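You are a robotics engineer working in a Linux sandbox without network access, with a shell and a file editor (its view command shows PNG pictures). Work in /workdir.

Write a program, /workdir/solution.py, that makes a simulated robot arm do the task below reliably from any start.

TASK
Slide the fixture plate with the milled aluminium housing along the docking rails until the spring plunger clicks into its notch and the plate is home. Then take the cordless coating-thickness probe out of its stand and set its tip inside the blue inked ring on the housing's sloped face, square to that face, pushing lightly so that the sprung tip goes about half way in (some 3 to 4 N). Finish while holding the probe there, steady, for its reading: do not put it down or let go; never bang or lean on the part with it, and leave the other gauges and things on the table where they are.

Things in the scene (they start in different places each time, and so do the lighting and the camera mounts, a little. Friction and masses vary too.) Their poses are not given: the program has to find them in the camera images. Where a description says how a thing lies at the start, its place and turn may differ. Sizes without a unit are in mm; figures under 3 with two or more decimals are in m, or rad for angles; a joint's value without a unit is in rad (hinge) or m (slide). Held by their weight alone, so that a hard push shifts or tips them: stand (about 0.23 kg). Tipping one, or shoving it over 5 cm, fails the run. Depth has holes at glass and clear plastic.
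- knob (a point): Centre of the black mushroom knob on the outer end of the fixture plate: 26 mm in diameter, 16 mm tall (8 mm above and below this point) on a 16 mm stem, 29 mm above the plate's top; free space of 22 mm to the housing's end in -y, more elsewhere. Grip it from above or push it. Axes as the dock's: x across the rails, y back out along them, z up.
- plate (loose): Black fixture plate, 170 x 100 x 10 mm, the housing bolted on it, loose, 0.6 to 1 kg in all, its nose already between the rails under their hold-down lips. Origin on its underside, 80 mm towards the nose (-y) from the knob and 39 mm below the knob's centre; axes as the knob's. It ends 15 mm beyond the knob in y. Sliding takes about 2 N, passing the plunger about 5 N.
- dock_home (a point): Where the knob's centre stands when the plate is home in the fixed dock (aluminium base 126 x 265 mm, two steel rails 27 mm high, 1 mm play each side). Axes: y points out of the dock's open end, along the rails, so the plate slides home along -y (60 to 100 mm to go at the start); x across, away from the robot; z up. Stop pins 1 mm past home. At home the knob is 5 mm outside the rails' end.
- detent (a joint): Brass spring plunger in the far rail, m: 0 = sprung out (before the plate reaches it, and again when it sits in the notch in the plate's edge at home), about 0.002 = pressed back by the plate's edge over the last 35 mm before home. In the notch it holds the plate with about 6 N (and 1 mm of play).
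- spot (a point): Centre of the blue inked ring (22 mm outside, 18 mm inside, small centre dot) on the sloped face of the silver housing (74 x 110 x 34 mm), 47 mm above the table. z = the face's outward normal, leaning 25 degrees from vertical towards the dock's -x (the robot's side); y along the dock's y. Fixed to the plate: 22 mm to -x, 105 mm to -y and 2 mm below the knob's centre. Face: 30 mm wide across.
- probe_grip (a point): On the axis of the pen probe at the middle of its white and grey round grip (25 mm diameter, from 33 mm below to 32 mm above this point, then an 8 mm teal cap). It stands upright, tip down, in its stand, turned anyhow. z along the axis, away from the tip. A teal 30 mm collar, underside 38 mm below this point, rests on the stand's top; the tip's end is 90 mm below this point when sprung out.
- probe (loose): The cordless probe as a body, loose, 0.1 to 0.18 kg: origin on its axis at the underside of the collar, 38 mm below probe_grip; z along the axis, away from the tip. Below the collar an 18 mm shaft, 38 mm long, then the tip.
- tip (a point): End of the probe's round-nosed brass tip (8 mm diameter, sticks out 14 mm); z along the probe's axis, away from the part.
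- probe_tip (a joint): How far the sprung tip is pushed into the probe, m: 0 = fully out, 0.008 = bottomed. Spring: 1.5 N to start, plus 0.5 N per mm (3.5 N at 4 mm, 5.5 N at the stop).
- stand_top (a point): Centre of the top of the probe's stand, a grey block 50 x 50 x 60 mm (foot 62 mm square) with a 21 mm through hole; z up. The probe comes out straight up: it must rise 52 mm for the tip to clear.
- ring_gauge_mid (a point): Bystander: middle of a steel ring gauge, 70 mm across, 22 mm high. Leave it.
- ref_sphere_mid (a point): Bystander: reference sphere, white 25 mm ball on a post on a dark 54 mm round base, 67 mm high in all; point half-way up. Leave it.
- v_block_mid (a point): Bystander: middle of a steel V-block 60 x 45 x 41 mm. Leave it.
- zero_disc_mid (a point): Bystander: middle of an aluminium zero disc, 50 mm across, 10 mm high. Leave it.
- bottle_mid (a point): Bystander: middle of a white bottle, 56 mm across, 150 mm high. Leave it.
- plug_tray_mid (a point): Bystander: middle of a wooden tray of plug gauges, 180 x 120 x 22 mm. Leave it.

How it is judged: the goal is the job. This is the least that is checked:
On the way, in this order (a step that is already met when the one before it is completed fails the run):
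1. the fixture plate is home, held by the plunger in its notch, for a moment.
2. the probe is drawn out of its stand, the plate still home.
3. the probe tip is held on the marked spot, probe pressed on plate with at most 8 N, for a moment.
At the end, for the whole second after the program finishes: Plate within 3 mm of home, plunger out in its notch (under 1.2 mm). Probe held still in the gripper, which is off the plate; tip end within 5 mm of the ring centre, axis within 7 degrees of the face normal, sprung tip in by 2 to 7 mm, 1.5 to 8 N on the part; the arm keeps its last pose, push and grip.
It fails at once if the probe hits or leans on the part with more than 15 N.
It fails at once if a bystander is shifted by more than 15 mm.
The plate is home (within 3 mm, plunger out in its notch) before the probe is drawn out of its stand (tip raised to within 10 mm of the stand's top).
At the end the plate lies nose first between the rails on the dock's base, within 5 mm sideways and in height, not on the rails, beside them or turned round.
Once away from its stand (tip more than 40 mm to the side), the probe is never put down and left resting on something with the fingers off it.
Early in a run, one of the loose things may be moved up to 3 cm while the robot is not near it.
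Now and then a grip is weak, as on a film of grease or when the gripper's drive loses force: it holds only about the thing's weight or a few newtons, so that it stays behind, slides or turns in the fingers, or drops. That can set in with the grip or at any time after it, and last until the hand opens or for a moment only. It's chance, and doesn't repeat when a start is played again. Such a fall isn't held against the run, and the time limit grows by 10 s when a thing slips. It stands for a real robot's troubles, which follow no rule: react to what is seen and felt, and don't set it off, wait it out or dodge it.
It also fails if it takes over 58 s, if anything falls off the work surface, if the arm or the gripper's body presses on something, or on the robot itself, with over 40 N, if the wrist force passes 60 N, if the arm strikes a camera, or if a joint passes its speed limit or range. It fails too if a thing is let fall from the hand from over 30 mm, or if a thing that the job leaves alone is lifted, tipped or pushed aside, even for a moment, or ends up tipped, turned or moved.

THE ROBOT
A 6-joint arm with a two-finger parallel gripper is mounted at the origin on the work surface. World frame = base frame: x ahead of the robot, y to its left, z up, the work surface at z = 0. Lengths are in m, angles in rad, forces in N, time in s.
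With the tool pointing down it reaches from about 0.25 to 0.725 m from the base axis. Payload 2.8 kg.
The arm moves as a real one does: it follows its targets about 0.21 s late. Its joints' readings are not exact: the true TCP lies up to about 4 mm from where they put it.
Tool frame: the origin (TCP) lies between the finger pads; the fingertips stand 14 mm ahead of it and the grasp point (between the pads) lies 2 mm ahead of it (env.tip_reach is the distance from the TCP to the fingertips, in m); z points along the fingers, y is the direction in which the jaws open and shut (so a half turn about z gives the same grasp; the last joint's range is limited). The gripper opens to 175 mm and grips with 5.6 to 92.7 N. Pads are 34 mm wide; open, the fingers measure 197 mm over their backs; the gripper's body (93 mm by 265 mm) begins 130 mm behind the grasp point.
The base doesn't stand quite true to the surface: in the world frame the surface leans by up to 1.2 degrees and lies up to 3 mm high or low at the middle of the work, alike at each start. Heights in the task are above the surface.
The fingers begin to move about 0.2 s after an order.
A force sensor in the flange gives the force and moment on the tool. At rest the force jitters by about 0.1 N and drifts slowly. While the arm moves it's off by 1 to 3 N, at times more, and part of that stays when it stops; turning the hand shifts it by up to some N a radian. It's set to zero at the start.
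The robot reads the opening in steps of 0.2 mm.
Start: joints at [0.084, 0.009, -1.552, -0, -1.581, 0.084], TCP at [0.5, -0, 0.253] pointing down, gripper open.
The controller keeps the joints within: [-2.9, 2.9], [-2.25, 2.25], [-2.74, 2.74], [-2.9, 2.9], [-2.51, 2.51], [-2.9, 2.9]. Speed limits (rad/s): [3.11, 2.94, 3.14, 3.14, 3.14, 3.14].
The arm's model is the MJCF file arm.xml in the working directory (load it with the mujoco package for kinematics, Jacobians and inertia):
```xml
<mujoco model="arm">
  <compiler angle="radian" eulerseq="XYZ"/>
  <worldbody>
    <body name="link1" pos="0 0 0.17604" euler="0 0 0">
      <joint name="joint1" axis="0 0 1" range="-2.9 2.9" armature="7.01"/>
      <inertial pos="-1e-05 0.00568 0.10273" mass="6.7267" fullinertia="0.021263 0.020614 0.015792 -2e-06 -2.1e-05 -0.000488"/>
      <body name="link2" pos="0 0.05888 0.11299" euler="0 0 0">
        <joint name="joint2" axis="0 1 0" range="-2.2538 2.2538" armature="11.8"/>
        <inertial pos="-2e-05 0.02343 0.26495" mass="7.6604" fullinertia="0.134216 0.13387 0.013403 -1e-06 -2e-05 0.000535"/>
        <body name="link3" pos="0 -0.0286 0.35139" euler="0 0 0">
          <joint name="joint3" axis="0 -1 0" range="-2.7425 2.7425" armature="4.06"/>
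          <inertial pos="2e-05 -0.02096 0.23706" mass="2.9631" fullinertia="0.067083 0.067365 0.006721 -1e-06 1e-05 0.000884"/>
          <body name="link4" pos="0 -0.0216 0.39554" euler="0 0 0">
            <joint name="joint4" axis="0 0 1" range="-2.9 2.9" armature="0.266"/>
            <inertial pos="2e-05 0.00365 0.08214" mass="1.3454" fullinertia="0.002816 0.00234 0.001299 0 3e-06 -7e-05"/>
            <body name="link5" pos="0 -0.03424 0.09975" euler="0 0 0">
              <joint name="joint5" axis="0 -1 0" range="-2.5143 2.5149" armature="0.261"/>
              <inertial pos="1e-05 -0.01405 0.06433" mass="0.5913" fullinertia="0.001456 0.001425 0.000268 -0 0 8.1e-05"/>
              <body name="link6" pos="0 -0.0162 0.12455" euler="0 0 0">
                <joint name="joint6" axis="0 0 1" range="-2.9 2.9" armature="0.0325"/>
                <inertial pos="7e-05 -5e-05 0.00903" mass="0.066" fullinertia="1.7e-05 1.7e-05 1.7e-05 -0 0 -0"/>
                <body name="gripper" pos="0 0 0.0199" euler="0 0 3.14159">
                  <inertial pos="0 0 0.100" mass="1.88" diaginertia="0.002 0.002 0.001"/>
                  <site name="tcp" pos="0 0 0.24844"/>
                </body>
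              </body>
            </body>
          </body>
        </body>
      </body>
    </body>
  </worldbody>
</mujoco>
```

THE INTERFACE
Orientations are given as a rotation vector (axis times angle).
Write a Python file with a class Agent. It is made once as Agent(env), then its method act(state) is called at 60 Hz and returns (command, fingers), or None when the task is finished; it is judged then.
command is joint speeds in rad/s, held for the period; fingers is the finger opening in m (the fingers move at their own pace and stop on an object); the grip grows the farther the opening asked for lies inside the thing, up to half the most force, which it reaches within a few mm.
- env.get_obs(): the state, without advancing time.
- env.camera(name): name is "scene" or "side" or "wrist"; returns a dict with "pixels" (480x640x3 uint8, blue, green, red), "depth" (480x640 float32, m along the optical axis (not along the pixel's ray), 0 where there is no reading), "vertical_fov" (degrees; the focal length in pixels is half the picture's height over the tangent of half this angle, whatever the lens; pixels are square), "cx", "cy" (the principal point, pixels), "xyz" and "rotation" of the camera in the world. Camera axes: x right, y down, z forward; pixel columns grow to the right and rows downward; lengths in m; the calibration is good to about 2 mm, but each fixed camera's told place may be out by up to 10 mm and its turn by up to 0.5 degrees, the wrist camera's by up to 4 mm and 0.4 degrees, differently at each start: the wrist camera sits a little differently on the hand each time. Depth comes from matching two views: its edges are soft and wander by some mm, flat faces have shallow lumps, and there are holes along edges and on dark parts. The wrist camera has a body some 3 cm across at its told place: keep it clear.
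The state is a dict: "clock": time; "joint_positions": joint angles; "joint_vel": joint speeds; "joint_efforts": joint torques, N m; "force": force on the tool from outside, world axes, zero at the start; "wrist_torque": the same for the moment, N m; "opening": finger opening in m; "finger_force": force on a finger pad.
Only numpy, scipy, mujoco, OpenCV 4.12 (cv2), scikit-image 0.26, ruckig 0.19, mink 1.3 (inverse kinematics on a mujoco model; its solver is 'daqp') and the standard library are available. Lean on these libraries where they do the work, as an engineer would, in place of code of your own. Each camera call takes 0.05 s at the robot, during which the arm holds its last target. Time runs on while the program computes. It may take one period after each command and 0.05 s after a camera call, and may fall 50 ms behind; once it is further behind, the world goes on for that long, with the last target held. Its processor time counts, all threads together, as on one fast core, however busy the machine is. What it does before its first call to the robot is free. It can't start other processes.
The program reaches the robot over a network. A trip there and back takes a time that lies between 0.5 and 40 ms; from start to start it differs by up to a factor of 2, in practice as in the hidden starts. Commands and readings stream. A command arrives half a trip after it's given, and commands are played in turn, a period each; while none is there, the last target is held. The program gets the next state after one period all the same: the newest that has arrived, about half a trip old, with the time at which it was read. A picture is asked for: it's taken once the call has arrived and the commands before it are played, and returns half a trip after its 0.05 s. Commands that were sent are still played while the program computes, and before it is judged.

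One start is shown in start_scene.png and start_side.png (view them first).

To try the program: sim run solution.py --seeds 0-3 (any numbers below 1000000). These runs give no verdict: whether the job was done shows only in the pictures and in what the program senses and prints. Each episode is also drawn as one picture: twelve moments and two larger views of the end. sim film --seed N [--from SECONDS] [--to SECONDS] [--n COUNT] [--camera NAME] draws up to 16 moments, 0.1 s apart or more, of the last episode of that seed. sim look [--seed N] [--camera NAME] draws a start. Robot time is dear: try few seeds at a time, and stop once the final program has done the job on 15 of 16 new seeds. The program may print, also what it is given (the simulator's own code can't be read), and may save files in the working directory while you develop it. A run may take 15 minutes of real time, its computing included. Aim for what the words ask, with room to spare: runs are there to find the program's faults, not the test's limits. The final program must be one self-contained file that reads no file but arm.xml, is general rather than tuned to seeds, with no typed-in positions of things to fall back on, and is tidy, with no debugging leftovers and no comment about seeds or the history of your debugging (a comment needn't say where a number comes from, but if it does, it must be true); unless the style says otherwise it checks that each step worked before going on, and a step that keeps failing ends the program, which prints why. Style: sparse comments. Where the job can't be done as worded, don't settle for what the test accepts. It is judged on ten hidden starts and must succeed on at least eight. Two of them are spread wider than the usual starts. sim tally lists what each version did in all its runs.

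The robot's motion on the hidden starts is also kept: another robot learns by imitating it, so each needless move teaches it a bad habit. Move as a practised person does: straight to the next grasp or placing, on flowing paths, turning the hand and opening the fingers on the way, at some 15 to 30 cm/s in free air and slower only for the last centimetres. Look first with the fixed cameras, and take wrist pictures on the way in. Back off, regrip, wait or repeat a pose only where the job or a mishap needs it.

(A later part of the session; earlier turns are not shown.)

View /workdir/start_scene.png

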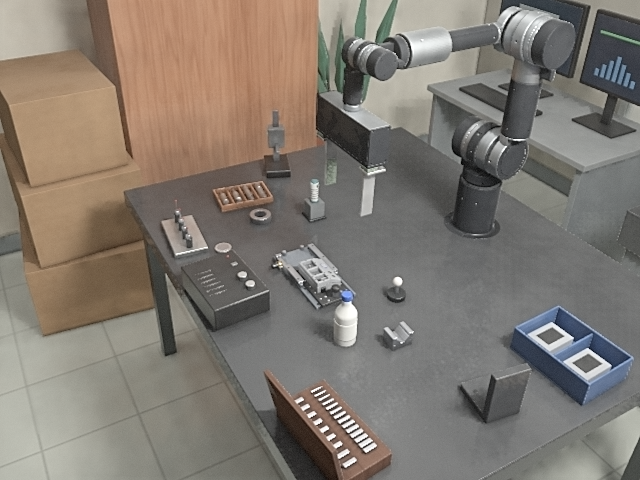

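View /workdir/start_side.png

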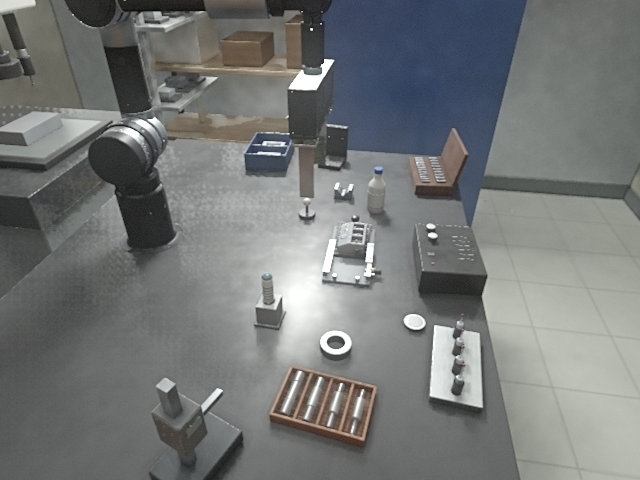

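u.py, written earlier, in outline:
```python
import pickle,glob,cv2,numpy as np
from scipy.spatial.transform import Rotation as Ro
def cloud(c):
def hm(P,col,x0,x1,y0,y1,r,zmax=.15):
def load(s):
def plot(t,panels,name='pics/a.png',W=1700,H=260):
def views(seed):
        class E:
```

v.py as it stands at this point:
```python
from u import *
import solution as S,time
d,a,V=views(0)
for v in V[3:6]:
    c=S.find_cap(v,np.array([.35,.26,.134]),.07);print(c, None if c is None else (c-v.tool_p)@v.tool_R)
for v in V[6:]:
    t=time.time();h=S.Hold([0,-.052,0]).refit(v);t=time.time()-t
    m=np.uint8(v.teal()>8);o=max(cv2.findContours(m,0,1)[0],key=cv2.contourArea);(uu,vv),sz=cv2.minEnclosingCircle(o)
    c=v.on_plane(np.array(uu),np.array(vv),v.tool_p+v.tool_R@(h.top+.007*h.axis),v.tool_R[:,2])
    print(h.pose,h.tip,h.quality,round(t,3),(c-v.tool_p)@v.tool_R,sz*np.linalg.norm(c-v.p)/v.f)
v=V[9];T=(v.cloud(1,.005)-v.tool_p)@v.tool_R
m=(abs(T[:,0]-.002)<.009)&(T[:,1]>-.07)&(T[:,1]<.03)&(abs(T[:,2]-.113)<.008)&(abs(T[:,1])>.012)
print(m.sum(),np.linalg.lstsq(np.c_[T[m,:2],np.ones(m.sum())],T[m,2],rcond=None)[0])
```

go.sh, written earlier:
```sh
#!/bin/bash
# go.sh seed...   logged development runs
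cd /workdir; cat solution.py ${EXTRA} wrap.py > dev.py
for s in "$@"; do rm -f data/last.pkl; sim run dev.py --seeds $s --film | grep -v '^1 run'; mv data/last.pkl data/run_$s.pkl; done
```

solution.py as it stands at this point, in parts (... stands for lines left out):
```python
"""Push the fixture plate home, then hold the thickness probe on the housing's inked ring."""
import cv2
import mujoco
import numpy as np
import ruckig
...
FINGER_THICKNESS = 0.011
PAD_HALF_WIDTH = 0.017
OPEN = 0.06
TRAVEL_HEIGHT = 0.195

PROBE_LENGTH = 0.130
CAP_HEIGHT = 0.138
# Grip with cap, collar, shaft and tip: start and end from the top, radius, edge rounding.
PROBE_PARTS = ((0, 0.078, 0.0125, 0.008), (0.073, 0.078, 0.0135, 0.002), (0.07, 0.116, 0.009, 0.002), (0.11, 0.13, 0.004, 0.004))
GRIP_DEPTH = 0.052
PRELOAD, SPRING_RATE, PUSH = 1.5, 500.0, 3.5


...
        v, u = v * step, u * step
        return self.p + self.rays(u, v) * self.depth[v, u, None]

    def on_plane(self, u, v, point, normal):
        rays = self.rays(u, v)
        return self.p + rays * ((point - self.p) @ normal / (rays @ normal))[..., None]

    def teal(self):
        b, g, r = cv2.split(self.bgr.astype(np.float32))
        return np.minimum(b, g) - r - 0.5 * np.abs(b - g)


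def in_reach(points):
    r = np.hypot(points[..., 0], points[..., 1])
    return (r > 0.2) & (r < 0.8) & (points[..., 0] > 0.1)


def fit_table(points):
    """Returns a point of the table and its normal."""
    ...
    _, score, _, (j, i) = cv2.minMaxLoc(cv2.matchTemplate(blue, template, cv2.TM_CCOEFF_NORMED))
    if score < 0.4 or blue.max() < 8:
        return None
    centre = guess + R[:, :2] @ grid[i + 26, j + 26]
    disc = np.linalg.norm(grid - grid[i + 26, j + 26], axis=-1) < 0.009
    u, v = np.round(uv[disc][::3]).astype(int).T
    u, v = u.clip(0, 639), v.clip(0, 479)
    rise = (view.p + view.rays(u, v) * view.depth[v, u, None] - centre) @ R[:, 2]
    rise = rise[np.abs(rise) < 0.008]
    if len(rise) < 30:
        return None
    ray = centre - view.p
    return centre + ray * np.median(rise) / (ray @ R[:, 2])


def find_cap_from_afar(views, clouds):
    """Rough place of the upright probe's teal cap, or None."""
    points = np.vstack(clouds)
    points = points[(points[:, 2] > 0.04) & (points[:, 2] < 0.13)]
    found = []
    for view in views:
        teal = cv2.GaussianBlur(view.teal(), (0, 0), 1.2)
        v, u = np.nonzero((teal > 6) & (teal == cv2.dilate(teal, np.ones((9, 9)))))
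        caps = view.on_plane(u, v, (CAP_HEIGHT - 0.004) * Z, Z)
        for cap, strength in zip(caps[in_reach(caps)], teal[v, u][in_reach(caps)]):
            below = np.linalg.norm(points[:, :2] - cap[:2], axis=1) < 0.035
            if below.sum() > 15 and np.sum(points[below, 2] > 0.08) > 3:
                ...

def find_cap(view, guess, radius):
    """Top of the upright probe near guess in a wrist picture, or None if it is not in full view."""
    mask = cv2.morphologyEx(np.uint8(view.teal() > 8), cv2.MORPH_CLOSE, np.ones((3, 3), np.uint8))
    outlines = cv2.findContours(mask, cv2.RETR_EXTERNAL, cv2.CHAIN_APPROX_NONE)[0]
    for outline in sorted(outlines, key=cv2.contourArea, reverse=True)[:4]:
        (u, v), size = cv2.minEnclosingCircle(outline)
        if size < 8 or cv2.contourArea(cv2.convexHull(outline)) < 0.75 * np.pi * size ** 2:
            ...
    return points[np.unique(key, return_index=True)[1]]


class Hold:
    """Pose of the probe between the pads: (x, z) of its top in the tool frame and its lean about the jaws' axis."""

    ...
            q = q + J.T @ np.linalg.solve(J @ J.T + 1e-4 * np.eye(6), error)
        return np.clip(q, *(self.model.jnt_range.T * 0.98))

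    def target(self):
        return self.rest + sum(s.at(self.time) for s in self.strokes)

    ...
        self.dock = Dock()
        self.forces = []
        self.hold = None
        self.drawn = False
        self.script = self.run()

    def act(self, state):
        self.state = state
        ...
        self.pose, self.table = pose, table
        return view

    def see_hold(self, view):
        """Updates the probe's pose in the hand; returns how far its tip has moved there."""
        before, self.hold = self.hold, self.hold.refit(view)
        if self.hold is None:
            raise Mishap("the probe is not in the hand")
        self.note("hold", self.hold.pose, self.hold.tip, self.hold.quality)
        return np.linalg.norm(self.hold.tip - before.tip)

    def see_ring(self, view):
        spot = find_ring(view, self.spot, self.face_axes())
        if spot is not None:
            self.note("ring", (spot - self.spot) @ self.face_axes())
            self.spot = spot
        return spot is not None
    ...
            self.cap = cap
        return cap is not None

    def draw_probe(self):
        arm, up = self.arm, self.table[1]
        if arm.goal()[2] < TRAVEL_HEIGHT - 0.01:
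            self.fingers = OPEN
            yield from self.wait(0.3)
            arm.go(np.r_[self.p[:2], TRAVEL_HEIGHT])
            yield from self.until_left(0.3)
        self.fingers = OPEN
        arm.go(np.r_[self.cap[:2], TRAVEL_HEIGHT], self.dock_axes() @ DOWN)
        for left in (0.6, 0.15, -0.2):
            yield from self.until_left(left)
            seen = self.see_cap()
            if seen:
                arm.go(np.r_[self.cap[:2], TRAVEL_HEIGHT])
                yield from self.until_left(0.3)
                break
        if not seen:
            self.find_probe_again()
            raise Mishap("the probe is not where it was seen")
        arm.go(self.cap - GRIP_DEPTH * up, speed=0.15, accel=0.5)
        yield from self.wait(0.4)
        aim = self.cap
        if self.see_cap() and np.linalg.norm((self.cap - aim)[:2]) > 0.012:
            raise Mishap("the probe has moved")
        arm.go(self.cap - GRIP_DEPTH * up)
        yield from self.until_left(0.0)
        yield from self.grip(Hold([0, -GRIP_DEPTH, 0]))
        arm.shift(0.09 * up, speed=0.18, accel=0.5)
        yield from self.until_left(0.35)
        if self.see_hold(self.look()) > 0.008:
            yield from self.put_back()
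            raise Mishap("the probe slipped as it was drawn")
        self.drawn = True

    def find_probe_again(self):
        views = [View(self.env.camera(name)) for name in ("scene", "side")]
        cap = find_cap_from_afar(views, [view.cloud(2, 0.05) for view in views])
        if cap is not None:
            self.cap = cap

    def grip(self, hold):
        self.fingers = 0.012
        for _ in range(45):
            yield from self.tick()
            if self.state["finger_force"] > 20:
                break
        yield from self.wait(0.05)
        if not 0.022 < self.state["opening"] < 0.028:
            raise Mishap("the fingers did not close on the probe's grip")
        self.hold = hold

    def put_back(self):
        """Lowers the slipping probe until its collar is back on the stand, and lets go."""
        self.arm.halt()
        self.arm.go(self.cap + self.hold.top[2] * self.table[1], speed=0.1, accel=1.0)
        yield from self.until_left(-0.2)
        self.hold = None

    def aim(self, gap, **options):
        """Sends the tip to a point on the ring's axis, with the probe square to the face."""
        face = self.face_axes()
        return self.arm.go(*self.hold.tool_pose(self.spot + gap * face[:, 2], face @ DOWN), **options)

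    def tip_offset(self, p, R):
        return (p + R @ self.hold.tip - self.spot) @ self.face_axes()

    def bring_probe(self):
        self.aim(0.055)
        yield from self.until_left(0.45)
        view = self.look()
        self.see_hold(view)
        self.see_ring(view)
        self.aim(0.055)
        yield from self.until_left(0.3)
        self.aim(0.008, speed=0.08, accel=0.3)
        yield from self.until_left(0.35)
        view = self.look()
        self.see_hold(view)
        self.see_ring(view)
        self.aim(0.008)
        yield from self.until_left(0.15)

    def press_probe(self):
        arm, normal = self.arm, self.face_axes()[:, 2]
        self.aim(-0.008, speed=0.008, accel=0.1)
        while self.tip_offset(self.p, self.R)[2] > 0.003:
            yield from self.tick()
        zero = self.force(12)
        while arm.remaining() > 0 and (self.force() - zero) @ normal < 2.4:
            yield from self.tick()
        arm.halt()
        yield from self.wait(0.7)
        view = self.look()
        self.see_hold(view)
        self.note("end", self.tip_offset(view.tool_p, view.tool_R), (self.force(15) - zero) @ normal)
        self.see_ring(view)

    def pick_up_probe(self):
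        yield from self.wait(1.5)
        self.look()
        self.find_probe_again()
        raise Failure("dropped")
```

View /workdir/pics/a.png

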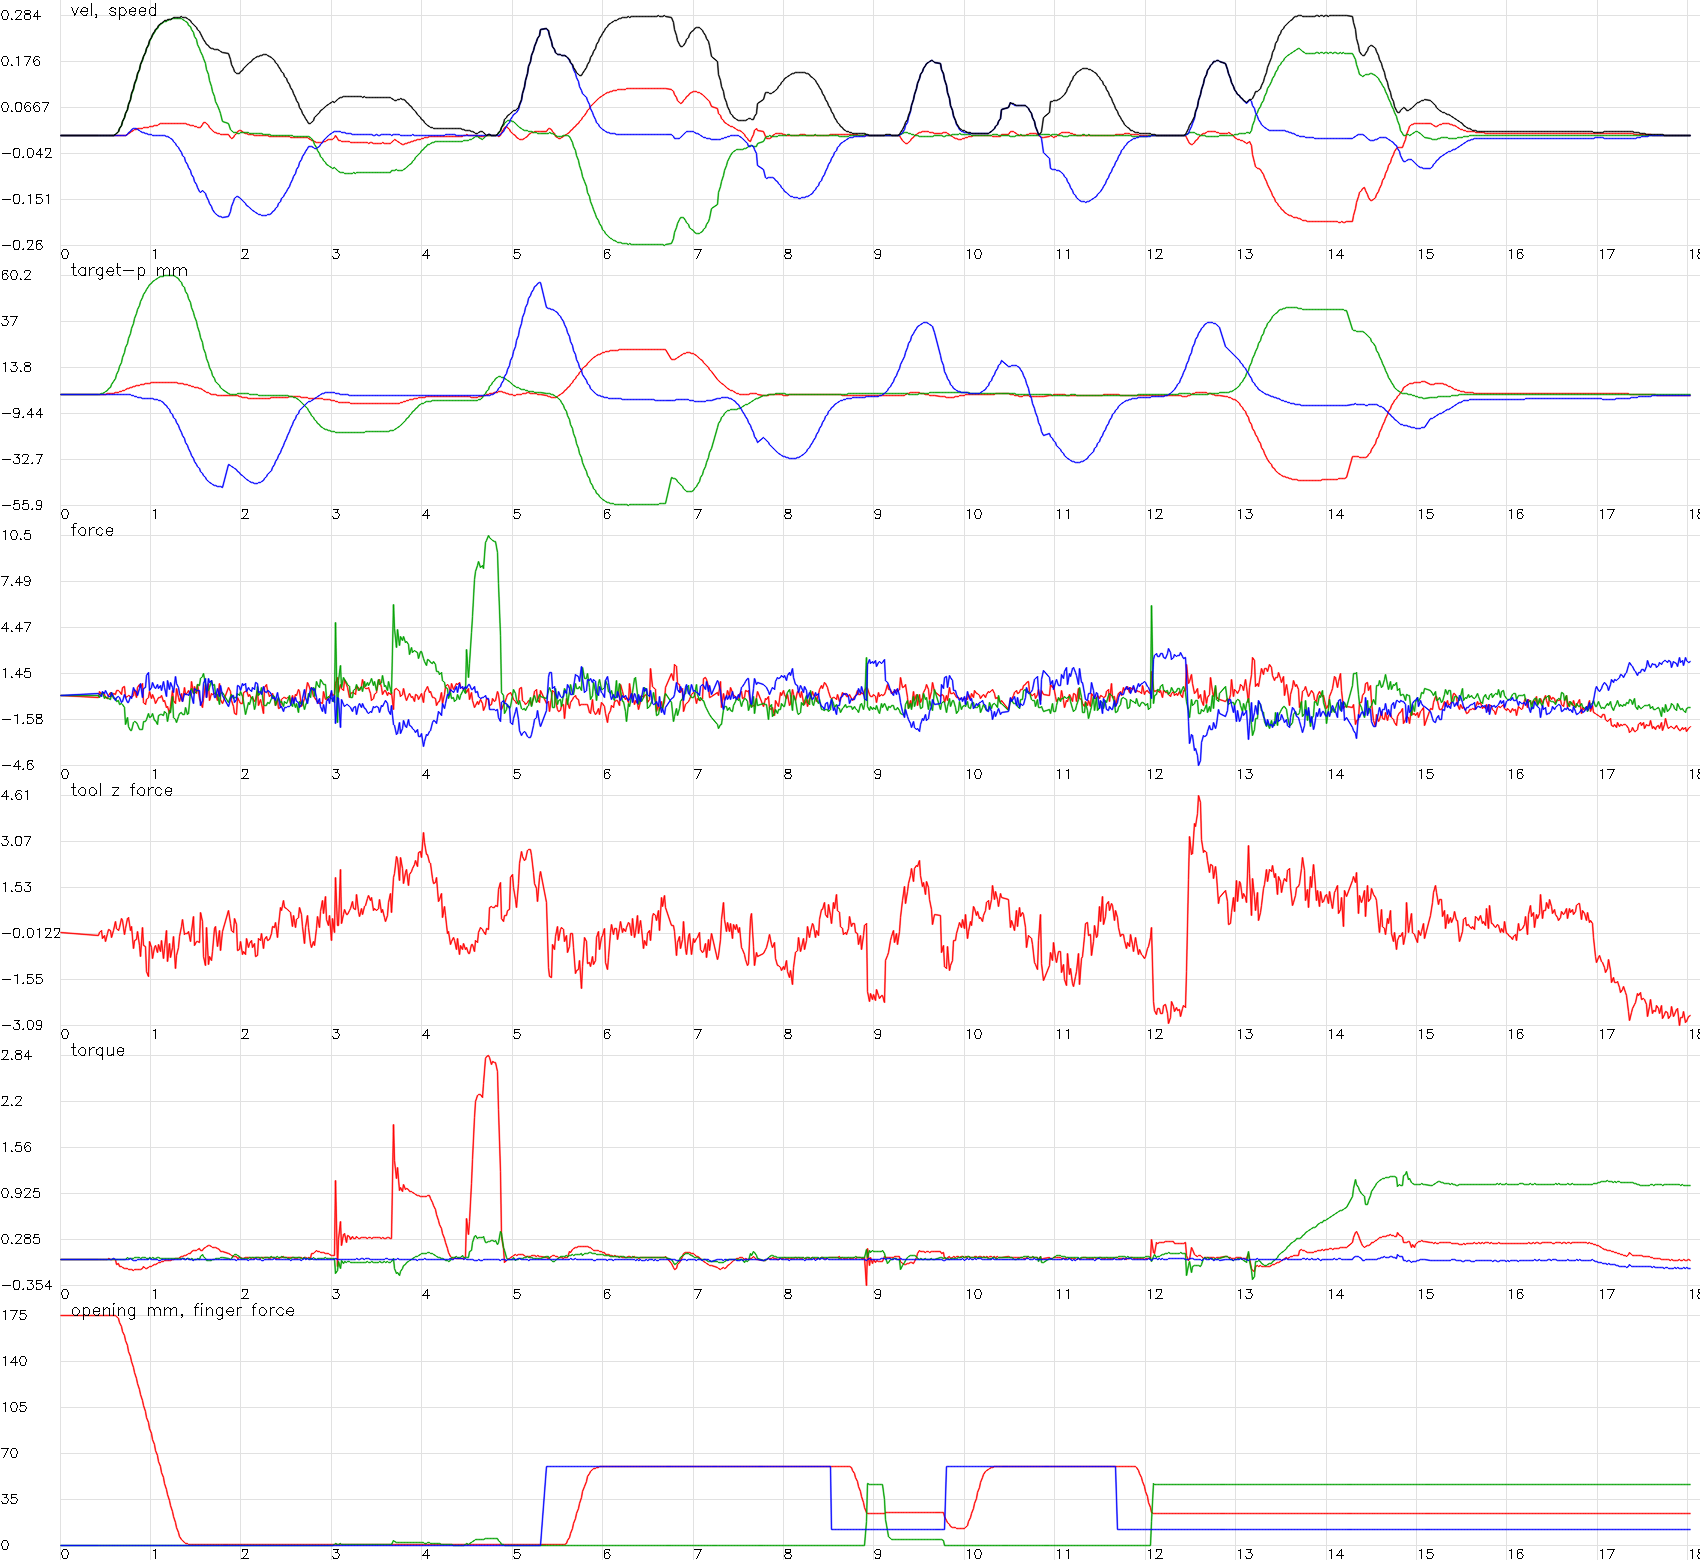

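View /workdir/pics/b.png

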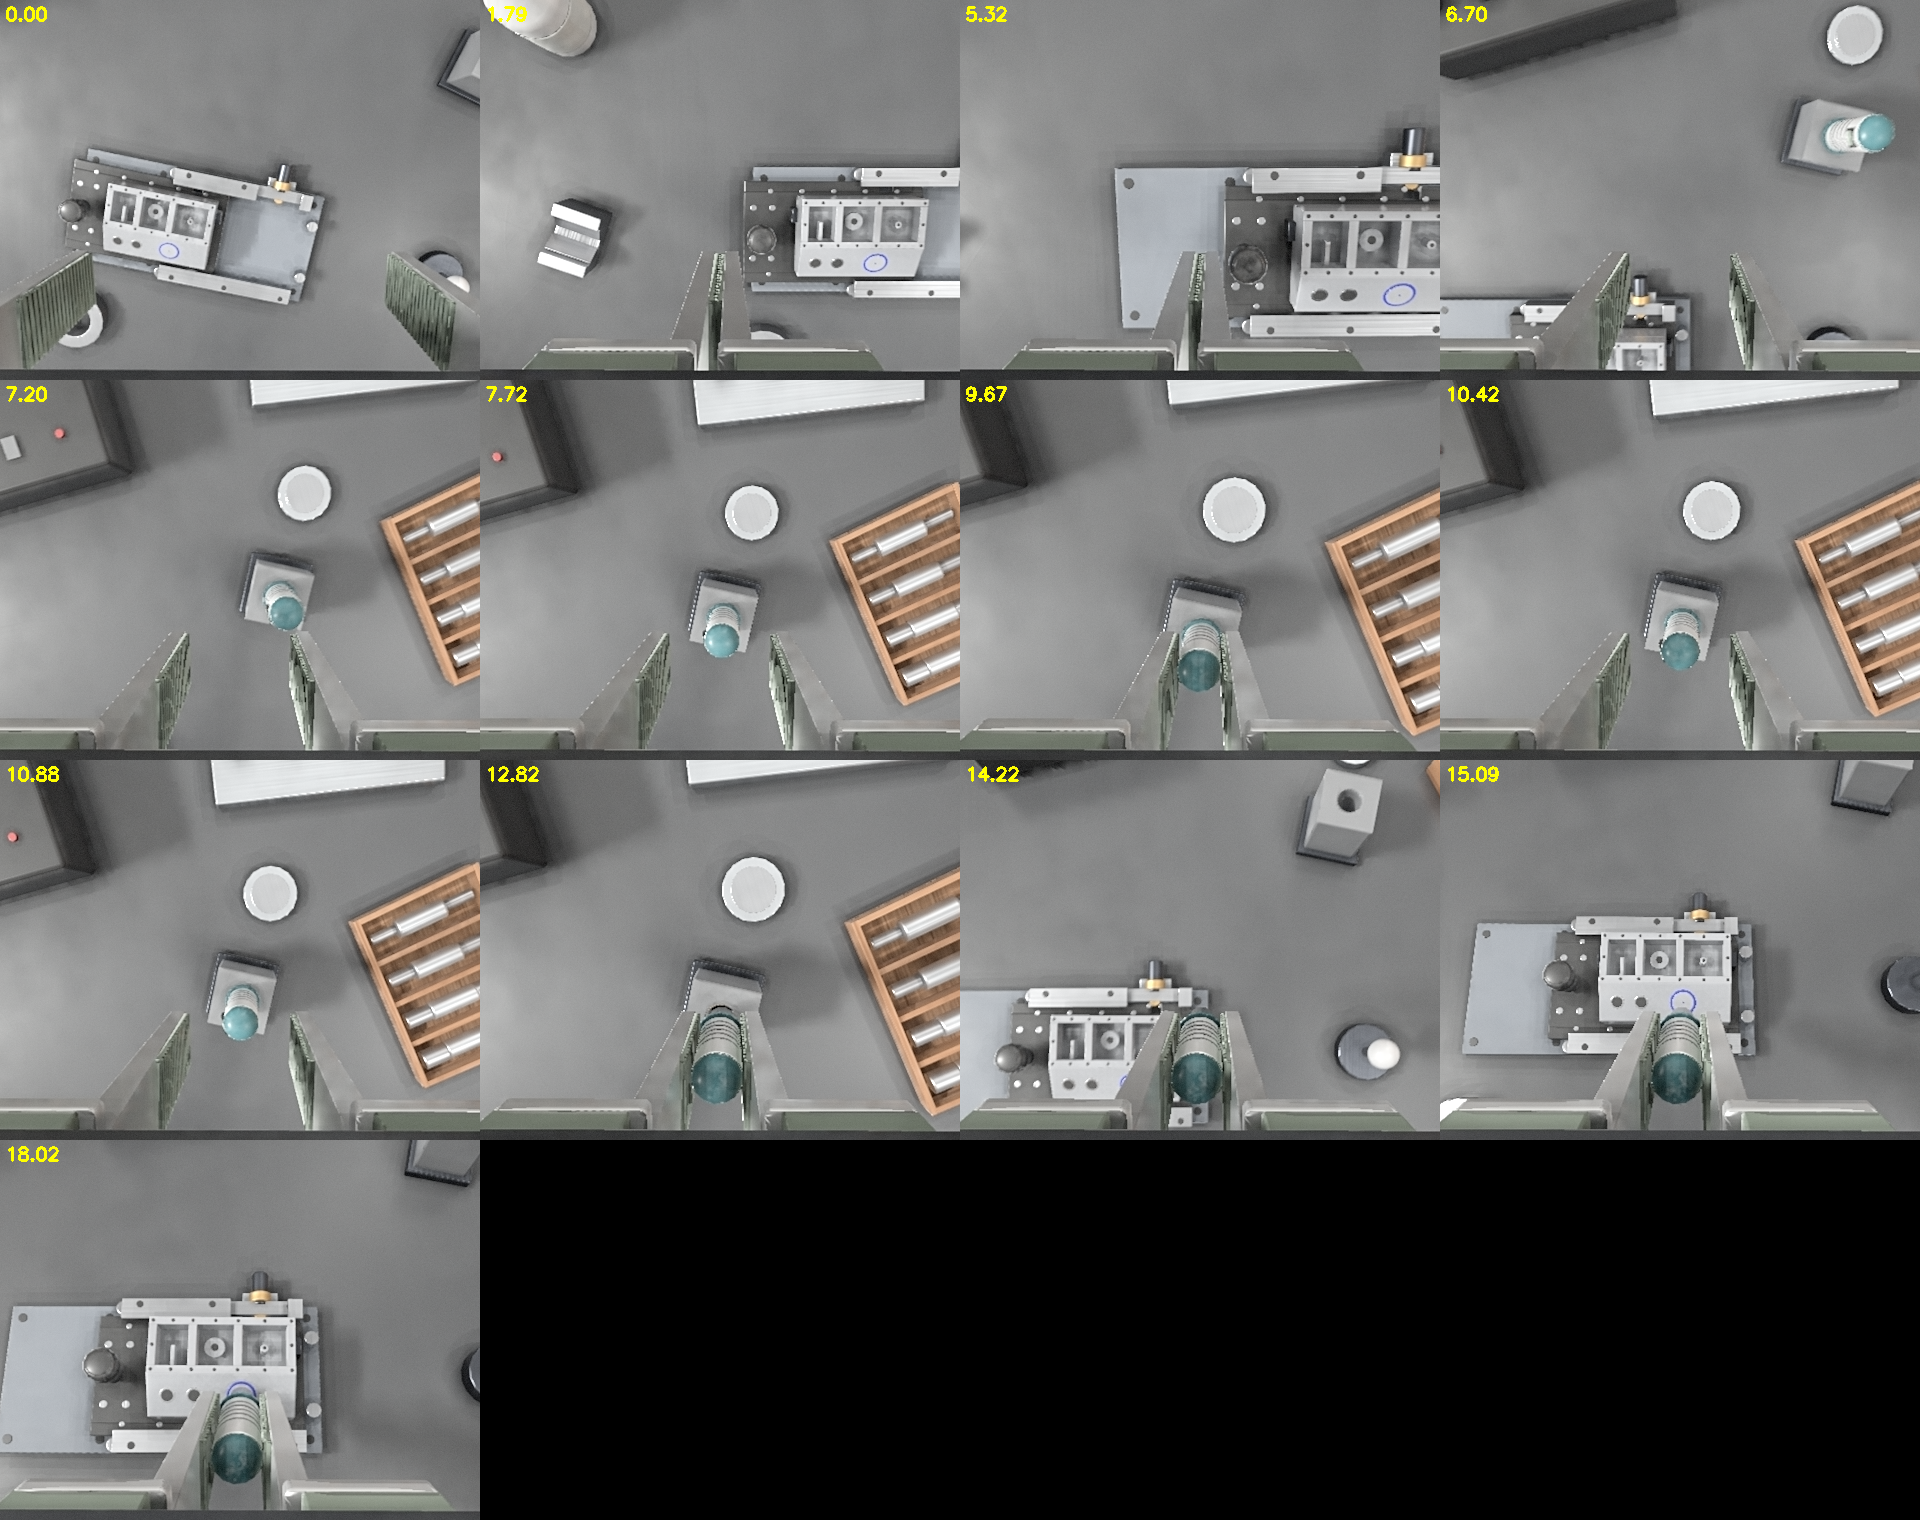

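```bash
cd /workdir; python3 - <<'E'
s=open('solution.py').read()
def rep(a,b,new):
    global s
    i=s.index(a);j=s.index(b,i) if b else len(s)
    s=s[:i]+new+s[j:]
rep('    centre = guess + R[:, :2] @ grid[i + 26','def find_cap_from_afar','''    centre = guess + R[:, :2] @ grid[i + 26, j + 26]
    strip = np.mgrid[-6:7:2, -30:31:2].reshape(2, -1).T / 1000
    rise = (view.seen_at(centre + strip @ R[:, :2].T) - centre) @ R[:, 2]
    rise = rise[(np.abs(rise) < 0.006) & (np.abs(strip[:, 1]) > 0.012)]
    if len(rise) < 30:
        return None
    ray = centre - view.p
    return centre + ray * np.median(rise) / (ray @ R[:, 2])


''')
rep('    def on_plane','    def on_plane','''    def sample(self, image, points):
        u, v = np.moveaxis(self.project(points), -1, 0)
        return ndimage.map_coordinates(image, [v, u], order=0)

    def seen_at(self, points):
        """The surface seen in the direction of each point (the camera's place where there is no depth)."""
        rays = points - self.p
        return self.p + rays * (self.sample(self.depth, points) / (rays @ self.R[:, 2]))[..., None]

''')
rep('def in_reach','def in_reach','')
s=s.replace('''        return np.minimum(b, g) - r - 0.5 * np.abs(b - g)
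''','''        return np.minimum(b, g) - r - 0.5 * np.abs(b - g)

    def teal_peaks(self):
        teal = cv2.GaussianBlur(self.teal(), (0, 0), 1.2)
        v, u = np.nonzero((teal > 6) & (teal == cv2.dilate(teal, np.ones((11, 11), np.uint8))))
        order = np.argsort(-teal[v, u])
        return u[order], v[order], teal[v, u][order]
''')
rep('        teal = cv2.GaussianBlur(view.teal()','        caps =','        u, v, strengths = view.teal_peaks()\n')
s=s.replace("teal[v, u][in_reach(caps)]","strengths[in_reach(caps)]")
s=s.replace('''np.ones((3, 3), np.uint8))
    outlines''','''np.ones((3, 3), np.uint8))
    mask = cv2.morphologyEx(mask, cv2.MORPH_OPEN, cv2.getStructuringElement(cv2.MORPH_ELLIPSE, (7, 7)))
    outlines''')
rep('class Hold','class Hold','''def heading(yaw, pitch):
    return np.stack([np.cos(yaw) * np.cos(pitch), np.sin(yaw) * np.cos(pitch), np.sin(pitch)], -1)


def find_fallen_probe(view, table):
    """Top and axis of a lying probe in a wrist picture, or None."""
    u, v, _ = view.teal_peaks()
    marks = view.p + view.rays(u, v) * ndimage.maximum_filter(view.depth, 3)[v, u, None]
    marks = marks[np.abs(levelled(marks, table)[:, 2] - 0.055) < 0.055][:8]
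    if len(marks) == 0:
        return None
    marks += 0.009 * (marks - view.p) / np.linalg.norm(marks - view.p, axis=1, keepdims=True)
    angles = np.radians(np.mgrid[0:360:5, -48:49:6].reshape(2, -1).T)
    axes = heading(*angles.T)
    along = np.array([6, 15, 25, 35, 45, 55, 65, 75, 85, 95, 105, 112]) / 1000
    teal, best = cv2.dilate(view.teal(), np.ones((5, 5), np.uint8)), (0,)
    for mark in marks:
        line = mark + axes[:, None] * (along - along[0])[:, None]
        cover = np.linalg.norm(view.seen_at(line) - line, axis=-1) * np.sign((line - view.seen_at(line)) @ view.R[:, 2])
        score = np.clip(1 - ((cover - np.where(along < 0.08, 0.0125, 0.008)) / 0.008) ** 2, 0, 1).mean(1)
        score += 0.3 * np.clip(view.sample(teal, line[:, 7]) / 8, 0, 1)
        k = score.argmax()
        if score[k] > best[0]:
            best = (score[k], np.r_[mark - along[0] * axes[k], angles[k]])
    if best[0] < 0.75:
        return None
    pose = best[1]
    points = view.cloud(1, 0.008)
    points = points[(np.linalg.norm(points - pose[:3], axis=1) < 0.14) & (levelled(points, table)[:, 2] > 0.006)]
    for band in (0.006, 0.003):
        near = points[np.abs(probe_distance(points, pose[:3], heading(*pose[3:]))) < band]
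        if len(near) < 100:
            return None
        pose = least_squares(lambda p: probe_distance(near, p[:3], heading(*p[3:])), pose, loss="soft_l1",
                             f_scale=0.001, x_scale=[1, 1, 1, 20, 20], max_nfev=20).x
    return pose[:3], heading(*pose[3:])


def hand_hits(points, p, R, opening):
    """Number of points inside the fingers, the gripper's body or the camera, with a margin."""
    x, y, z = ((points - p) @ R).T
    x, y = np.abs(x), np.abs(y)
    fingers = (x < 0.019) & (y > opening / 2 - 0.002) & (y < opening / 2 + 0.013) & (z < 0.015) & (z > -0.13)
    body = (x < 0.057) & (y < 0.143) & (z < -0.118) & (z > -0.26)
    wrist = (x < 0.1) & (y < 0.06) & (z < -0.2) & (z > -0.45)
    return np.sum(fingers | body | wrist)


def find_contact(gaps, forces):
    """Gap at which the sprung tip touched and the sensor's zero there, or None while there is no clear step."""
    gaps, forces = np.array(gaps[-40:]), np.array(forces[-40:])
    if len(gaps) < 20:
        return None
    touch = gaps[8:-3]
    inside = touch[:, None] - gaps
    rest = forces - np.where(inside > 0, PRELOAD + SPRING_RATE * inside, 0)
    k = rest.var(1).argmin()
    if touch[k] - gaps[-1] < 0.0011 or rest[k].var() > 0.4 * forces.var():
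        return None
    return touch[k], rest[k].mean()


''')
rep('    def target(self)','    def target(self)','''    def follow(self, q, start, end):
        """Joint angles after a straight stroke between two poses, or None if the arm cannot make it in comfort."""
        a, b = (np.r_[p, rotvec(R @ DOWN)] for p, R in (start, end))
        for pose in np.linspace(a, b, 16)[1:]:
            q = self.ik(pose[:3], turn(pose[3:]) @ DOWN, q, 3)
            p, R = self.fk(q)
            if (np.linalg.norm(p - pose[:3]) > 0.002 or np.any(np.abs(q) > 0.96 * self.model.jnt_range[:, 1])
                    or not 0.3 < -q[4] < 2.25 or not 0.3 < -q[2] < 2.5):
                return None
        return q

''')
rep('    def see_hold','    def see_ring','''    def see_hold(self, view):
        """Updates the probe's pose in the hand; returns how far its tip has moved there."""
        before, self.hold = self.hold, self.hold.refit(view)
        if self.hold is None:
            raise Mishap("the probe is not in the hand")
        self.note("hold", self.hold.pose, self.hold.tip, self.hold.quality)
        moved = (self.hold.tip - before.tip) @ before.R
        if abs(moved[0]) < 0.003 and abs(moved[2]) < 0.0007:
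            self.hold = Hold((before.pose + self.hold.pose) / 2)
        return np.linalg.norm(moved)

''')
s=s.replace("        self.drawn = False\n","        self.drawn = False\n        self.roll = 0.0\n")
rep('    def draw_probe',None,'''    def draw_probe(self):
        arm, up = self.arm, self.table[1]
        self.fingers = OPEN
        if np.linalg.norm((self.p - self.cap)[:2]) < 0.01:
            yield from self.wait(0.45)
            if not self.see_cap():
                yield from self.reach_over_probe()
        else:
            yield from self.reach_over_probe()
        aim = self.cap
        arm.go(aim - GRIP_DEPTH * up, speed=0.15, accel=0.5)
        if arm.remaining() > 0.9:
            yield from self.wait(0.4)
            if self.see_cap() and np.linalg.norm((self.cap - aim)[:2]) > 0.012:
                raise Mishap("the probe has moved")
            arm.go(self.cap - GRIP_DEPTH * up)
        yield from self.until_left(0.0)
        yield from self.grip(Hold([0, -GRIP_DEPTH, 0]))
        arm.shift(0.105 * up, speed=0.18, accel=0.5)
        while arm.remaining() > 0.4 and self.firm():
            yield from self.tick()
        if not self.firm() or self.see_hold(self.look()) > 0.008:
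            yield from self.put_back()
            raise Mishap("the grip gave way as the probe was drawn")
        self.drawn = True

    def reach_over_probe(self):
        arm = self.arm
        if arm.goal()[2] < TRAVEL_HEIGHT - 0.01:
            arm.go(np.r_[self.p[:2], TRAVEL_HEIGHT])
            yield from self.until_left(0.3)
        arm.go(np.r_[self.cap[:2], TRAVEL_HEIGHT], self.dock_axes() @ DOWN)
        for left in (0.6, 0.15, -0.2):
            yield from self.until_left(left)
            if self.see_cap():
                arm.go(np.r_[self.cap[:2], TRAVEL_HEIGHT])
                yield from self.until_left(0.3)
                return
        views = [View(self.env.camera(name)) for name in ("scene", "side")]
        cap = find_cap_from_afar(views, [view.cloud(2, 0.05) for view in views])
        if cap is None:
            self.drawn = True
        else:
            self.cap = cap
        raise Mishap("the probe is not where it was seen")

    def firm(self):
        return self.state["finger_force"] > 20

    def grip(self, hold):
        self.fingers = 0.012
        for _ in range(40):
            yield from self.tick(limit=25)
            if self.firm():
                break
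        if not (self.firm() and 0.022 < self.state["opening"] < 0.031):
            raise Mishap("the fingers did not get a firm grip on the probe")
        self.hold = hold

    def put_back(self):
        """Lowers a slipping probe until its collar is back on the stand."""
        self.arm.halt()
        yield from self.wait(0.3)
        self.see_hold(self.look())
        rest = self.cap + self.hold.top[2] * self.table[1]
        if self.p[2] - rest[2] > 0.004:
            self.arm.go(rest, speed=0.08, accel=0.5)
            yield from self.until_left(-0.2)
        self.hold = None

    def probe_axes(self, roll):
        return self.face_axes() @ turn(roll * Z) @ DOWN

    def aim(self, gap, **options):
        """Sends the tip to a point on the ring's axis, with the probe square to the face."""
        tip = self.spot + gap * self.face_axes()[:, 2]
        self.arm.go(*self.hold.tool_pose(tip, self.probe_axes(self.roll)), **options)

    def tip_offset(self):
        """Where the fully sprung-out tip would be, from the ring's centre in the face's axes."""
        return (self.p + self.R @ self.hold.tip - self.spot) @ self.face_axes()

    def bring_probe(self):
        arm, normal = self.arm, self.face_axes()[:, 2]

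        def correct(gap):
            view = self.look()
            self.see_hold(view)
            yield
            self.see_ring(view)
            self.aim(gap, accel=1.5)

        if np.linalg.norm(self.tip_offset()[:2]) > 0.02:
            if arm.goal()[2] < 0.17:
                arm.go(np.r_[self.p[:2], TRAVEL_HEIGHT])
                yield from self.until_left(0.3)
            self.aim(0.07)
            yield from self.until_left(0.45)
            yield from correct(0.07)
            yield from self.until_left(0.3)
        else:
            self.aim(0.035, speed=0.1)
            yield from self.until_left(0.0)
        zero = self.force(20)
        self.aim(0.007, speed=0.08, accel=0.25)
        looked = False
        while arm.remaining() > 0.1:
            if not looked and self.tip_offset()[2] < 0.036:
                yield from correct(0.007)
                looked = True
            yield from self.tick()
            if (self.force() - zero) @ normal > 5:
                arm.halt()
                arm.go(self.p + 0.01 * normal, accel=4)
                yield from self.until_left(0.0)
                raise Mishap("the tip touched too early")

    def touch(self):
        """Creeps in until the tip's spring is felt; returns the gap and the force reading there, or None."""
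        arm, normal = self.arm, self.face_axes()[:, 2]
        self.see_hold(self.look())
        if self.tip_offset()[2] < 0.004:
            arm.halt()
            return None
        self.aim(0.007)
        arm.shift(-0.013 * normal, speed=0.009, accel=0.1)
        gaps, forces = [], []
        while self.tip_offset()[2] > -0.0045 and len(gaps) < 180:
            yield from self.tick(limit=9)
            gaps.append(self.tip_offset()[2])
            forces.append(self.forces[-1] @ normal)
            contact = find_contact(gaps, forces)
            if contact and gaps[-1] < 0.004:
                arm.halt()
                self.aim(contact[0] - TIP_TRAVEL, speed=0.009, accel=0.1)
                return contact
        arm.halt()
        return None

    def press_probe(self):
        arm, normal = self.arm, self.face_axes()[:, 2]
        contact = yield from self.touch()
        self.note("contact", contact)
        for _ in range(20):
            yield from self.until_left(-0.5, limit=10)
            self.see_hold(self.look())
            offset = self.tip_offset()
            lean = np.arccos(min(1, -normal @ self.R @ self.hold.axis))
            travel = -offset[2]
            if contact:
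                push = self.force(12) @ normal - contact[1]
                travel = 0.6 * (contact[0] - offset[2]) + 0.4 * (push - PRELOAD) / SPRING_RATE
            self.note("press", offset, np.degrees(lean), travel, push if contact else None)
            if np.linalg.norm(offset[:2]) > 0.003 or lean > np.radians(4):
                raise Mishap("the probe is off the mark")
            if abs(travel - TIP_TRAVEL) < 0.001:
                print(f"Holding the probe on the mark, tip in by {travel * 1000:.1f} mm.")
                return
            arm.shift(np.clip(travel - TIP_TRAVEL, -0.003, 0.006) * normal, speed=0.01, accel=0.1)
        raise Mishap("the push does not settle")

    def find_probe(self):
        """Looks from above for the fallen probe; returns its top, its axis and what stands around."""
        arm = self.arm
        place = np.r_[self.p[:2], LOOK_HEIGHT]
        if self.p[2] < 0.15:
            arm.go(place)
            yield from self.until_left(0.4)
        visited, last = [], None
        for _ in range(10):
            arm.go(place, self.dock_axes() @ DOWN)
            yield from self.until_left(-0.3)
            view = self.look()
            cap = find_cap(view, self.cap, 0.05)
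            if cap is not None:
                self.cap, self.drawn = cap, False
                raise Mishap("the probe is back in its stand")
            table = fit_table(view.cloud(3, 0.02))
            found = find_fallen_probe(view, table)
            self.note("fallen", found)
            if found and last and np.linalg.norm(found[0] - last[0]) < 0.004:
                fixed = [View(self.env.camera(name)).cloud(2, 0.03) for name in ("scene", "side")]
                return *found, table, view.cloud(2, 0.012), np.vstack(fixed)
            last = found
            if found:
                continue
            visited.append(place)
            for mark in self.teal_marks():
                target = np.r_[mark[:2] - 0.05 * self.dock_axes()[:2, 0], LOOK_HEIGHT]
                if all(np.linalg.norm(target - seen) > 0.04 for seen in visited):
                    place = target
                    break
            else:
                place = np.r_[place[:2] - 0.08 * unit(place[:2]) * (np.linalg.norm(place[:2]) > 0.38), LOOK_HEIGHT]
        raise Failure("the fallen probe cannot be found")

    def teal_marks(self):
        """Teal things lying within reach in the fixed cameras' pictures, clearest first."""
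        marks = []
        for name in ("scene", "side"):
            view = View(self.env.camera(name))
            u, v, strengths = view.teal_peaks()
            places = view.on_plane(u, v, 0.02 * Z, Z)
            keep = in_reach(places) & (np.linalg.norm(view.seen_at(places) - places, axis=1) < 0.08)
            marks += zip(strengths[keep], places[keep])
        return [place for _, place in sorted(marks, key=lambda mark: -mark[0])]

    def plan_pick(self, top, axis, table, near, far):
        """A grasp that is clear of its surroundings and from which the tip can be set on the spot."""
        arm, up = self.arm, table[1]
        near = near[(probe_distance(near, top, axis) > 0.007) & (levelled(near, table)[:, 2] > 0.006)]
        far = far[in_reach(far) & (far[:, 2] > 0.05) & (np.linalg.norm(far - top - 0.06 * axis, axis=1) > 0.1)]
        points = thinned(np.vstack([near[near[:, 2] < 0.16], far[far[:, 2] < 0.16]]), 0.004)
        points = np.vstack([points - drop * Z for drop in np.arange(0, 0.1, 0.012)])
        points = points[points[:, 2] > 0]
        start = arm.fk(arm.q)
        level = frame(axis, np.cross(axis, up))
        for lean, along, opening in itertools.product(np.radians([45, 60, 75, 90, -60, -75, -90]),
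                                                      (0.04, 0.052, 0.025), (0.05, 0.036)):
            hold = Hold([-along * np.sin(lean), -along * np.cos(lean), lean])
            p, R = hold.tool_pose(top + PROBE_LENGTH * axis, level if lean > 0 else level @ turn(np.pi * Z))
            lowest = (p - table[0]) @ up + self.env.tip_reach * (R[:, 2] @ up) - PAD_HALF_WIDTH * abs(R[:, 0] @ up)
            p = p + max(0.004 - lowest, 0) * up
            if R[2, 2] > -0.6 or hand_hits(points, p, R, opening) > 3:
                continue
            hold = Hold([*((top - p) @ R)[[0, 2]], lean])
            above = (np.r_[p[:2], TRAVEL_HEIGHT], R)
            q = arm.follow(arm.q, start, above)
            if q is None or arm.follow(q, above, (p, R)) is None:
                continue
            for roll in np.radians([0, 30, -30, 60, -60, 90, -90, 120, -120, 150, -150]):
                poses = [hold.tool_pose(self.spot + gap * self.face_axes()[:, 2], self.probe_axes(roll))
                         for gap in (0.07, -0.006)]
                if poses[1][1][2, 2] > -0.35 or hand_hits(points, *poses[1], 0.025) > 3:
                    continue
                q_over = arm.follow(q, above, poses[0])
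                if q_over is not None and arm.follow(q_over, *poses) is not None:
                    return p, R, opening, hold, roll
        raise Failure("the fallen probe lies where it cannot be grasped")

    def pick_up_probe(self):
        arm = self.arm
        self.fingers = OPEN
        if self.p[2] < 0.1:
            yield from self.wait(0.4)
        top, axis, *surroundings = yield from self.find_probe()
        p, R, self.fingers, hold, self.roll = self.plan_pick(top, axis, *surroundings)
        self.note("plan", p, R[:, 2], self.fingers, hold.pose, self.roll)
        arm.go(np.r_[p[:2], TRAVEL_HEIGHT], R)
        yield from self.until_left(0.4)
        arm.go(p + 0.05 * Z, speed=0.2)
        yield from self.until_left(-0.1)
        found = find_fallen_probe(self.look(), surroundings[0])
        self.note("fallen", found)
        if found:
            if np.linalg.norm(found[0] - top) > 0.015 or found[1] @ axis < 0.98:
                raise Mishap("the fallen probe has rolled")
            p = p + R[:, 1] * ((found[0] - top + 0.04 * (found[1] - axis)) @ R[:, 1])
        arm.go(p, speed=0.06, accel=0.3)
        yield from self.until_left(-0.1)
        yield from self.grip(hold)
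        arm.go(np.r_[p[:2], TRAVEL_HEIGHT], speed=0.2, accel=0.5)
        yield from self.until_left(0.4)
        self.see_hold(self.look())
''')
s=s.replace("PRELOAD, SPRING_RATE, PUSH = 1.5, 500.0, 3.5","PRELOAD, SPRING_RATE, TIP_TRAVEL = 1.5, 500.0, 0.004")
s=s.replace("TRAVEL_HEIGHT = 0.195\n","TRAVEL_HEIGHT = 0.195\nLOOK_HEIGHT = 0.24\n")
s=s.replace("import cv2\n","import itertools\n\nimport cv2\n",1)
s=s.replace("        self.drawn = True\n\n    def reach_over","        self.drawn, self.roll = True, 0.0\n\n    def reach_over")
open('solution.py','w').write(s)
E
cat > v.py <<'E'
from u import *
import solution as S,time
d,a,V=views(2)
for v in V[3:9]:
    print(S.find_cap(v,np.array([.655,-.24,.134]),.07))
E
python3 v.py; ./go.sh 2 4 5 6
```

```text
None
[ 0.6544 -0.2446  0.1417]
[ 0.6546 -0.244   0.1415]
[ 0.6539 -0.2442  0.1416]
[ 0.6538 -0.2447  0.1414]
[ 0.6541 -0.2447  0.1414]
seed 2: ran (16.55 s, 0.67 s of it while the program computed)
  peaks (forces smoothed over 0.04 s; joint_speed as a share of its limit): {'wrist_N': 10.42, 'joint_speed': 0.4}
  printed:
    0.00 survey [0.0021 0.0001 0.    ] [ 0.6557 -0.2376  0.134 ] [ 0.4946  0.0916 -0.2086  0.0882] 0.7791
    2.27 dock [ 0.4936  0.0911 -0.2095  0.0906] 0.8704 (array([-0.    , -0.    , -0.0037]), array([-0.0101,  0.0104,  0.9999]))
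    5.03 stop 0.0005 -0.0031
    5.81 dock [ 0.4936  0.0915 -0.2074  0.0004] 0.849 (array([-0.    , -0.    , -0.0039]), array([-0.0102,  0.011 ,  0.9999]))
    5.81 ring [-0.0011 -0.0016 -0.0001]
    7.12 cap None
    7.62 cap [ 0.6548 -0.2447  0.1418]
    8.14 cap [ 0.6543 -0.244   0.1415]
    10.07 hold [-0.001  -0.0496  0.0085] [ 0.0001 -0.      0.0804] (122, 127)
    11.51 hold [-0.0011 -0.0498  0.0055] [-0.0004 -0.      0.0802] (120, 125)
    12.60 hold [-0.0009 -0.0497  0.0047] [-0.0003 -0.      0.0803] (123, 128)
    12.67 ring [0.0027 0.001  0.0008]
    12.95 hold [-0.001  -0.0493  0.0031] [-0.0006 -0.      0.0807] (120, 124)
    14.42 contact (np.float64(-0.0010500999715250124), np.float64(-1.0101904751468038))
    15.20 hold [-0.0009 -0.0495  0.008 ] [ 0.0002 -0.      0.0805] (116, 118)
    15.20 press [ 0.0011  0.0002 -0.0046] 0.1737 0.0037 3.5373
    Holding the probe on the mark, tip in by 3.7 mm.
seed 2 drawn, picture: /workdir/pics/film_20_2.png
seed 4: ran (16.52 s, 0.24 s of it while the program computed)
  peaks (forces smoothed over 0.04 s; joint_speed as a share of its limit): {'wrist_N': 10.0, 'joint_speed': 0.3}
  printed:
    0.00 survey [-0.0014  0.0009  0.    ] [ 0.4969 -0.3533  0.134 ] [ 0.6171  0.1177 -0.2032  0.0754] 0.8106
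    2.03 dock [ 0.6179  0.1173 -0.206   0.0768] 0.8541 (array([-0.    , -0.    , -0.0065]), array([-0.0087,  0.0062,  0.9999]))
    4.65 stop 0.0004 -0.0033
    5.45 dock [ 0.6172  0.1187 -0.202  -0.0002] 0.8292 (array([-0.    , -0.    , -0.0062]), array([-0.0086,  0.0067,  0.9999]))
    5.45 ring [-0.0004 -0.0014  0.0001]
    7.22 cap [ 0.5055 -0.3495  0.139 ]
    7.97 cap [ 0.5051 -0.3493  0.1394]
    9.93 hold [ 0.     -0.0488 -0.0162] [-0.0021  0.      0.0811] (116, 119)
    11.41 hold [ 0.0003 -0.049  -0.0196] [-0.0023  0.      0.081 ] (107, 107)
    11.47 ring [ 0.0008 -0.0002  0.0008]
    12.49 hold [ 0.0001 -0.0489 -0.0174] [-0.0022  0.      0.0811] (111, 114)
    12.57 ring [0.0016 0.0015 0.0007]
    12.85 hold [-0.0003 -0.049  -0.009 ] [-0.0015 -0.      0.081 ] (116, 119)
    14.40 contact (np.float64(-0.0017372915969897627), np.float64(-1.828530077059924))
    15.17 hold [ 0.0002 -0.0493 -0.0221] [-0.0027  0.      0.0807] (114, 117)
    15.17 press [ 0.001   0.0005 -0.0048] 0.1455 0.0031 3.0132
    Holding the probe on the mark, tip in by 3.1 mm.
seed 4 drawn, picture: /workdir/pics/film_21_4.png
seed 5: ran (16.42 s, 0.27 s of it while the program computed)
  peaks (forces smoothed over 0.04 s; joint_speed as a share of its limit): {'wrist_N': 9.79, 'joint_speed': 0.35}
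  printed:
    0.00 survey [-0.0035 -0.0002  0.    ] [ 0.501  -0.2456  0.134 ] [ 0.5142  0.1894 -0.113   0.0735] 0.8044
    2.17 dock [ 0.5131  0.19   -0.1108  0.0761] 0.9069 (array([-0.    , -0.    , -0.0029]), array([-0.011 ,  0.0071,  0.9999]))
    4.86 stop -0.0005 -0.0045
    5.64 dock [ 0.5126  0.1905 -0.105  -0.0001] 0.8552 (array([-0.    , -0.    , -0.0033]), array([-0.0109,  0.0074,  0.9999]))
    5.64 ring [-0.0003 -0.0007 -0.0003]
    7.22 cap [ 0.5019 -0.2454  0.1422]
    7.97 cap [ 0.5019 -0.2465  0.1416]
    9.91 hold [-0.0009 -0.049   0.0082] [ 0.0001 -0.      0.081 ] (101, 104)
    11.30 hold [-0.0013 -0.0491  0.0154] [ 0.0007 -0.      0.0809] (113, 115)
    11.37 ring [ 0.0015 -0.0019  0.0012]
    12.38 hold [-0.0014 -0.0491  0.0133] [ 0.0003 -0.      0.0809] (115, 117)
    12.45 ring [0.0002 0.0015 0.0009]
    12.73 hold [-0.002  -0.044  -0.0383] [-0.007  -0.      0.0859] (102, 103)
    14.28 contact (np.float64(-0.0017986110771906734), np.float64(-1.1667928504121332))
    15.07 hold [-0.0021 -0.0442 -0.0336] [-0.0065 -0.      0.0858] (96, 99)
    15.07 press [ 0.001   0.0003 -0.0052] 0.2086 0.0037 3.5314
    Holding the probe on the mark, tip in by 3.7 mm.
seed 5 drawn, picture: /workdir/pics/film_22_5.png
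seed 6: ran (16.72 s, 0.23 s of it while the program computed)
  peaks (forces smoothed over 0.04 s; joint_speed as a share of its limit): {'wrist_N': 9.33, 'joint_speed': 0.25}
  printed:
    0.00 survey [ 0.     -0.0004  0.    ] [ 0.4634 -0.3637  0.134 ] [ 0.6569  0.1225 -0.0551  0.0845] 0.7953
    2.08 dock [ 0.6562  0.1204 -0.0597  0.0872] 0.8648 (array([-0.    , -0.    , -0.0023]), array([-0.0094,  0.0056,  0.9999]))
    4.83 stop 0.0001 -0.0038
    5.62 dock [ 0.6553  0.1209 -0.0586  0.0002] 0.8368 (array([-0.    , -0.    , -0.0016]), array([-0.0089,  0.0059,  0.9999]))
    5.62 ring [ 0.0001 -0.0011  0.0006]
    7.50 cap [ 0.4582 -0.3708  0.1441]
    8.26 cap [ 0.4575 -0.3699  0.1441]
    10.18 hold [-0.     -0.05    0.0128] [ 0.0016 -0.      0.08  ] (132, 134)
    11.74 hold [ 0.0001 -0.05    0.0127] [0.0017 0.     0.08  ] (127, 130)
    11.82 ring [-0.0004  0.0004  0.0005]
    12.83 hold [-0.0002 -0.0502  0.0182] [ 0.0022 -0.      0.0798] (141, 141)
    12.90 ring [0.0006 0.0005 0.0003]
    13.18 hold [ 0.0004 -0.05   -0.0044] [-0.0001  0.      0.08  ] (134, 135)
    14.58 contact (np.float64(-0.0004600151798157664), np.float64(-0.18228788062429283))
    15.37 hold [ 0.     -0.0503  0.0039] [0.0005 0.     0.0797] (138, 140)
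    15.37 press [ 0.0005  0.0001 -0.0039] 0.0208 0.0038 3.6934
    Holding the probe on the mark, tip in by 3.8 mm.
seed 6 drawn, picture: /workdir/pics/film_23_6.png
```

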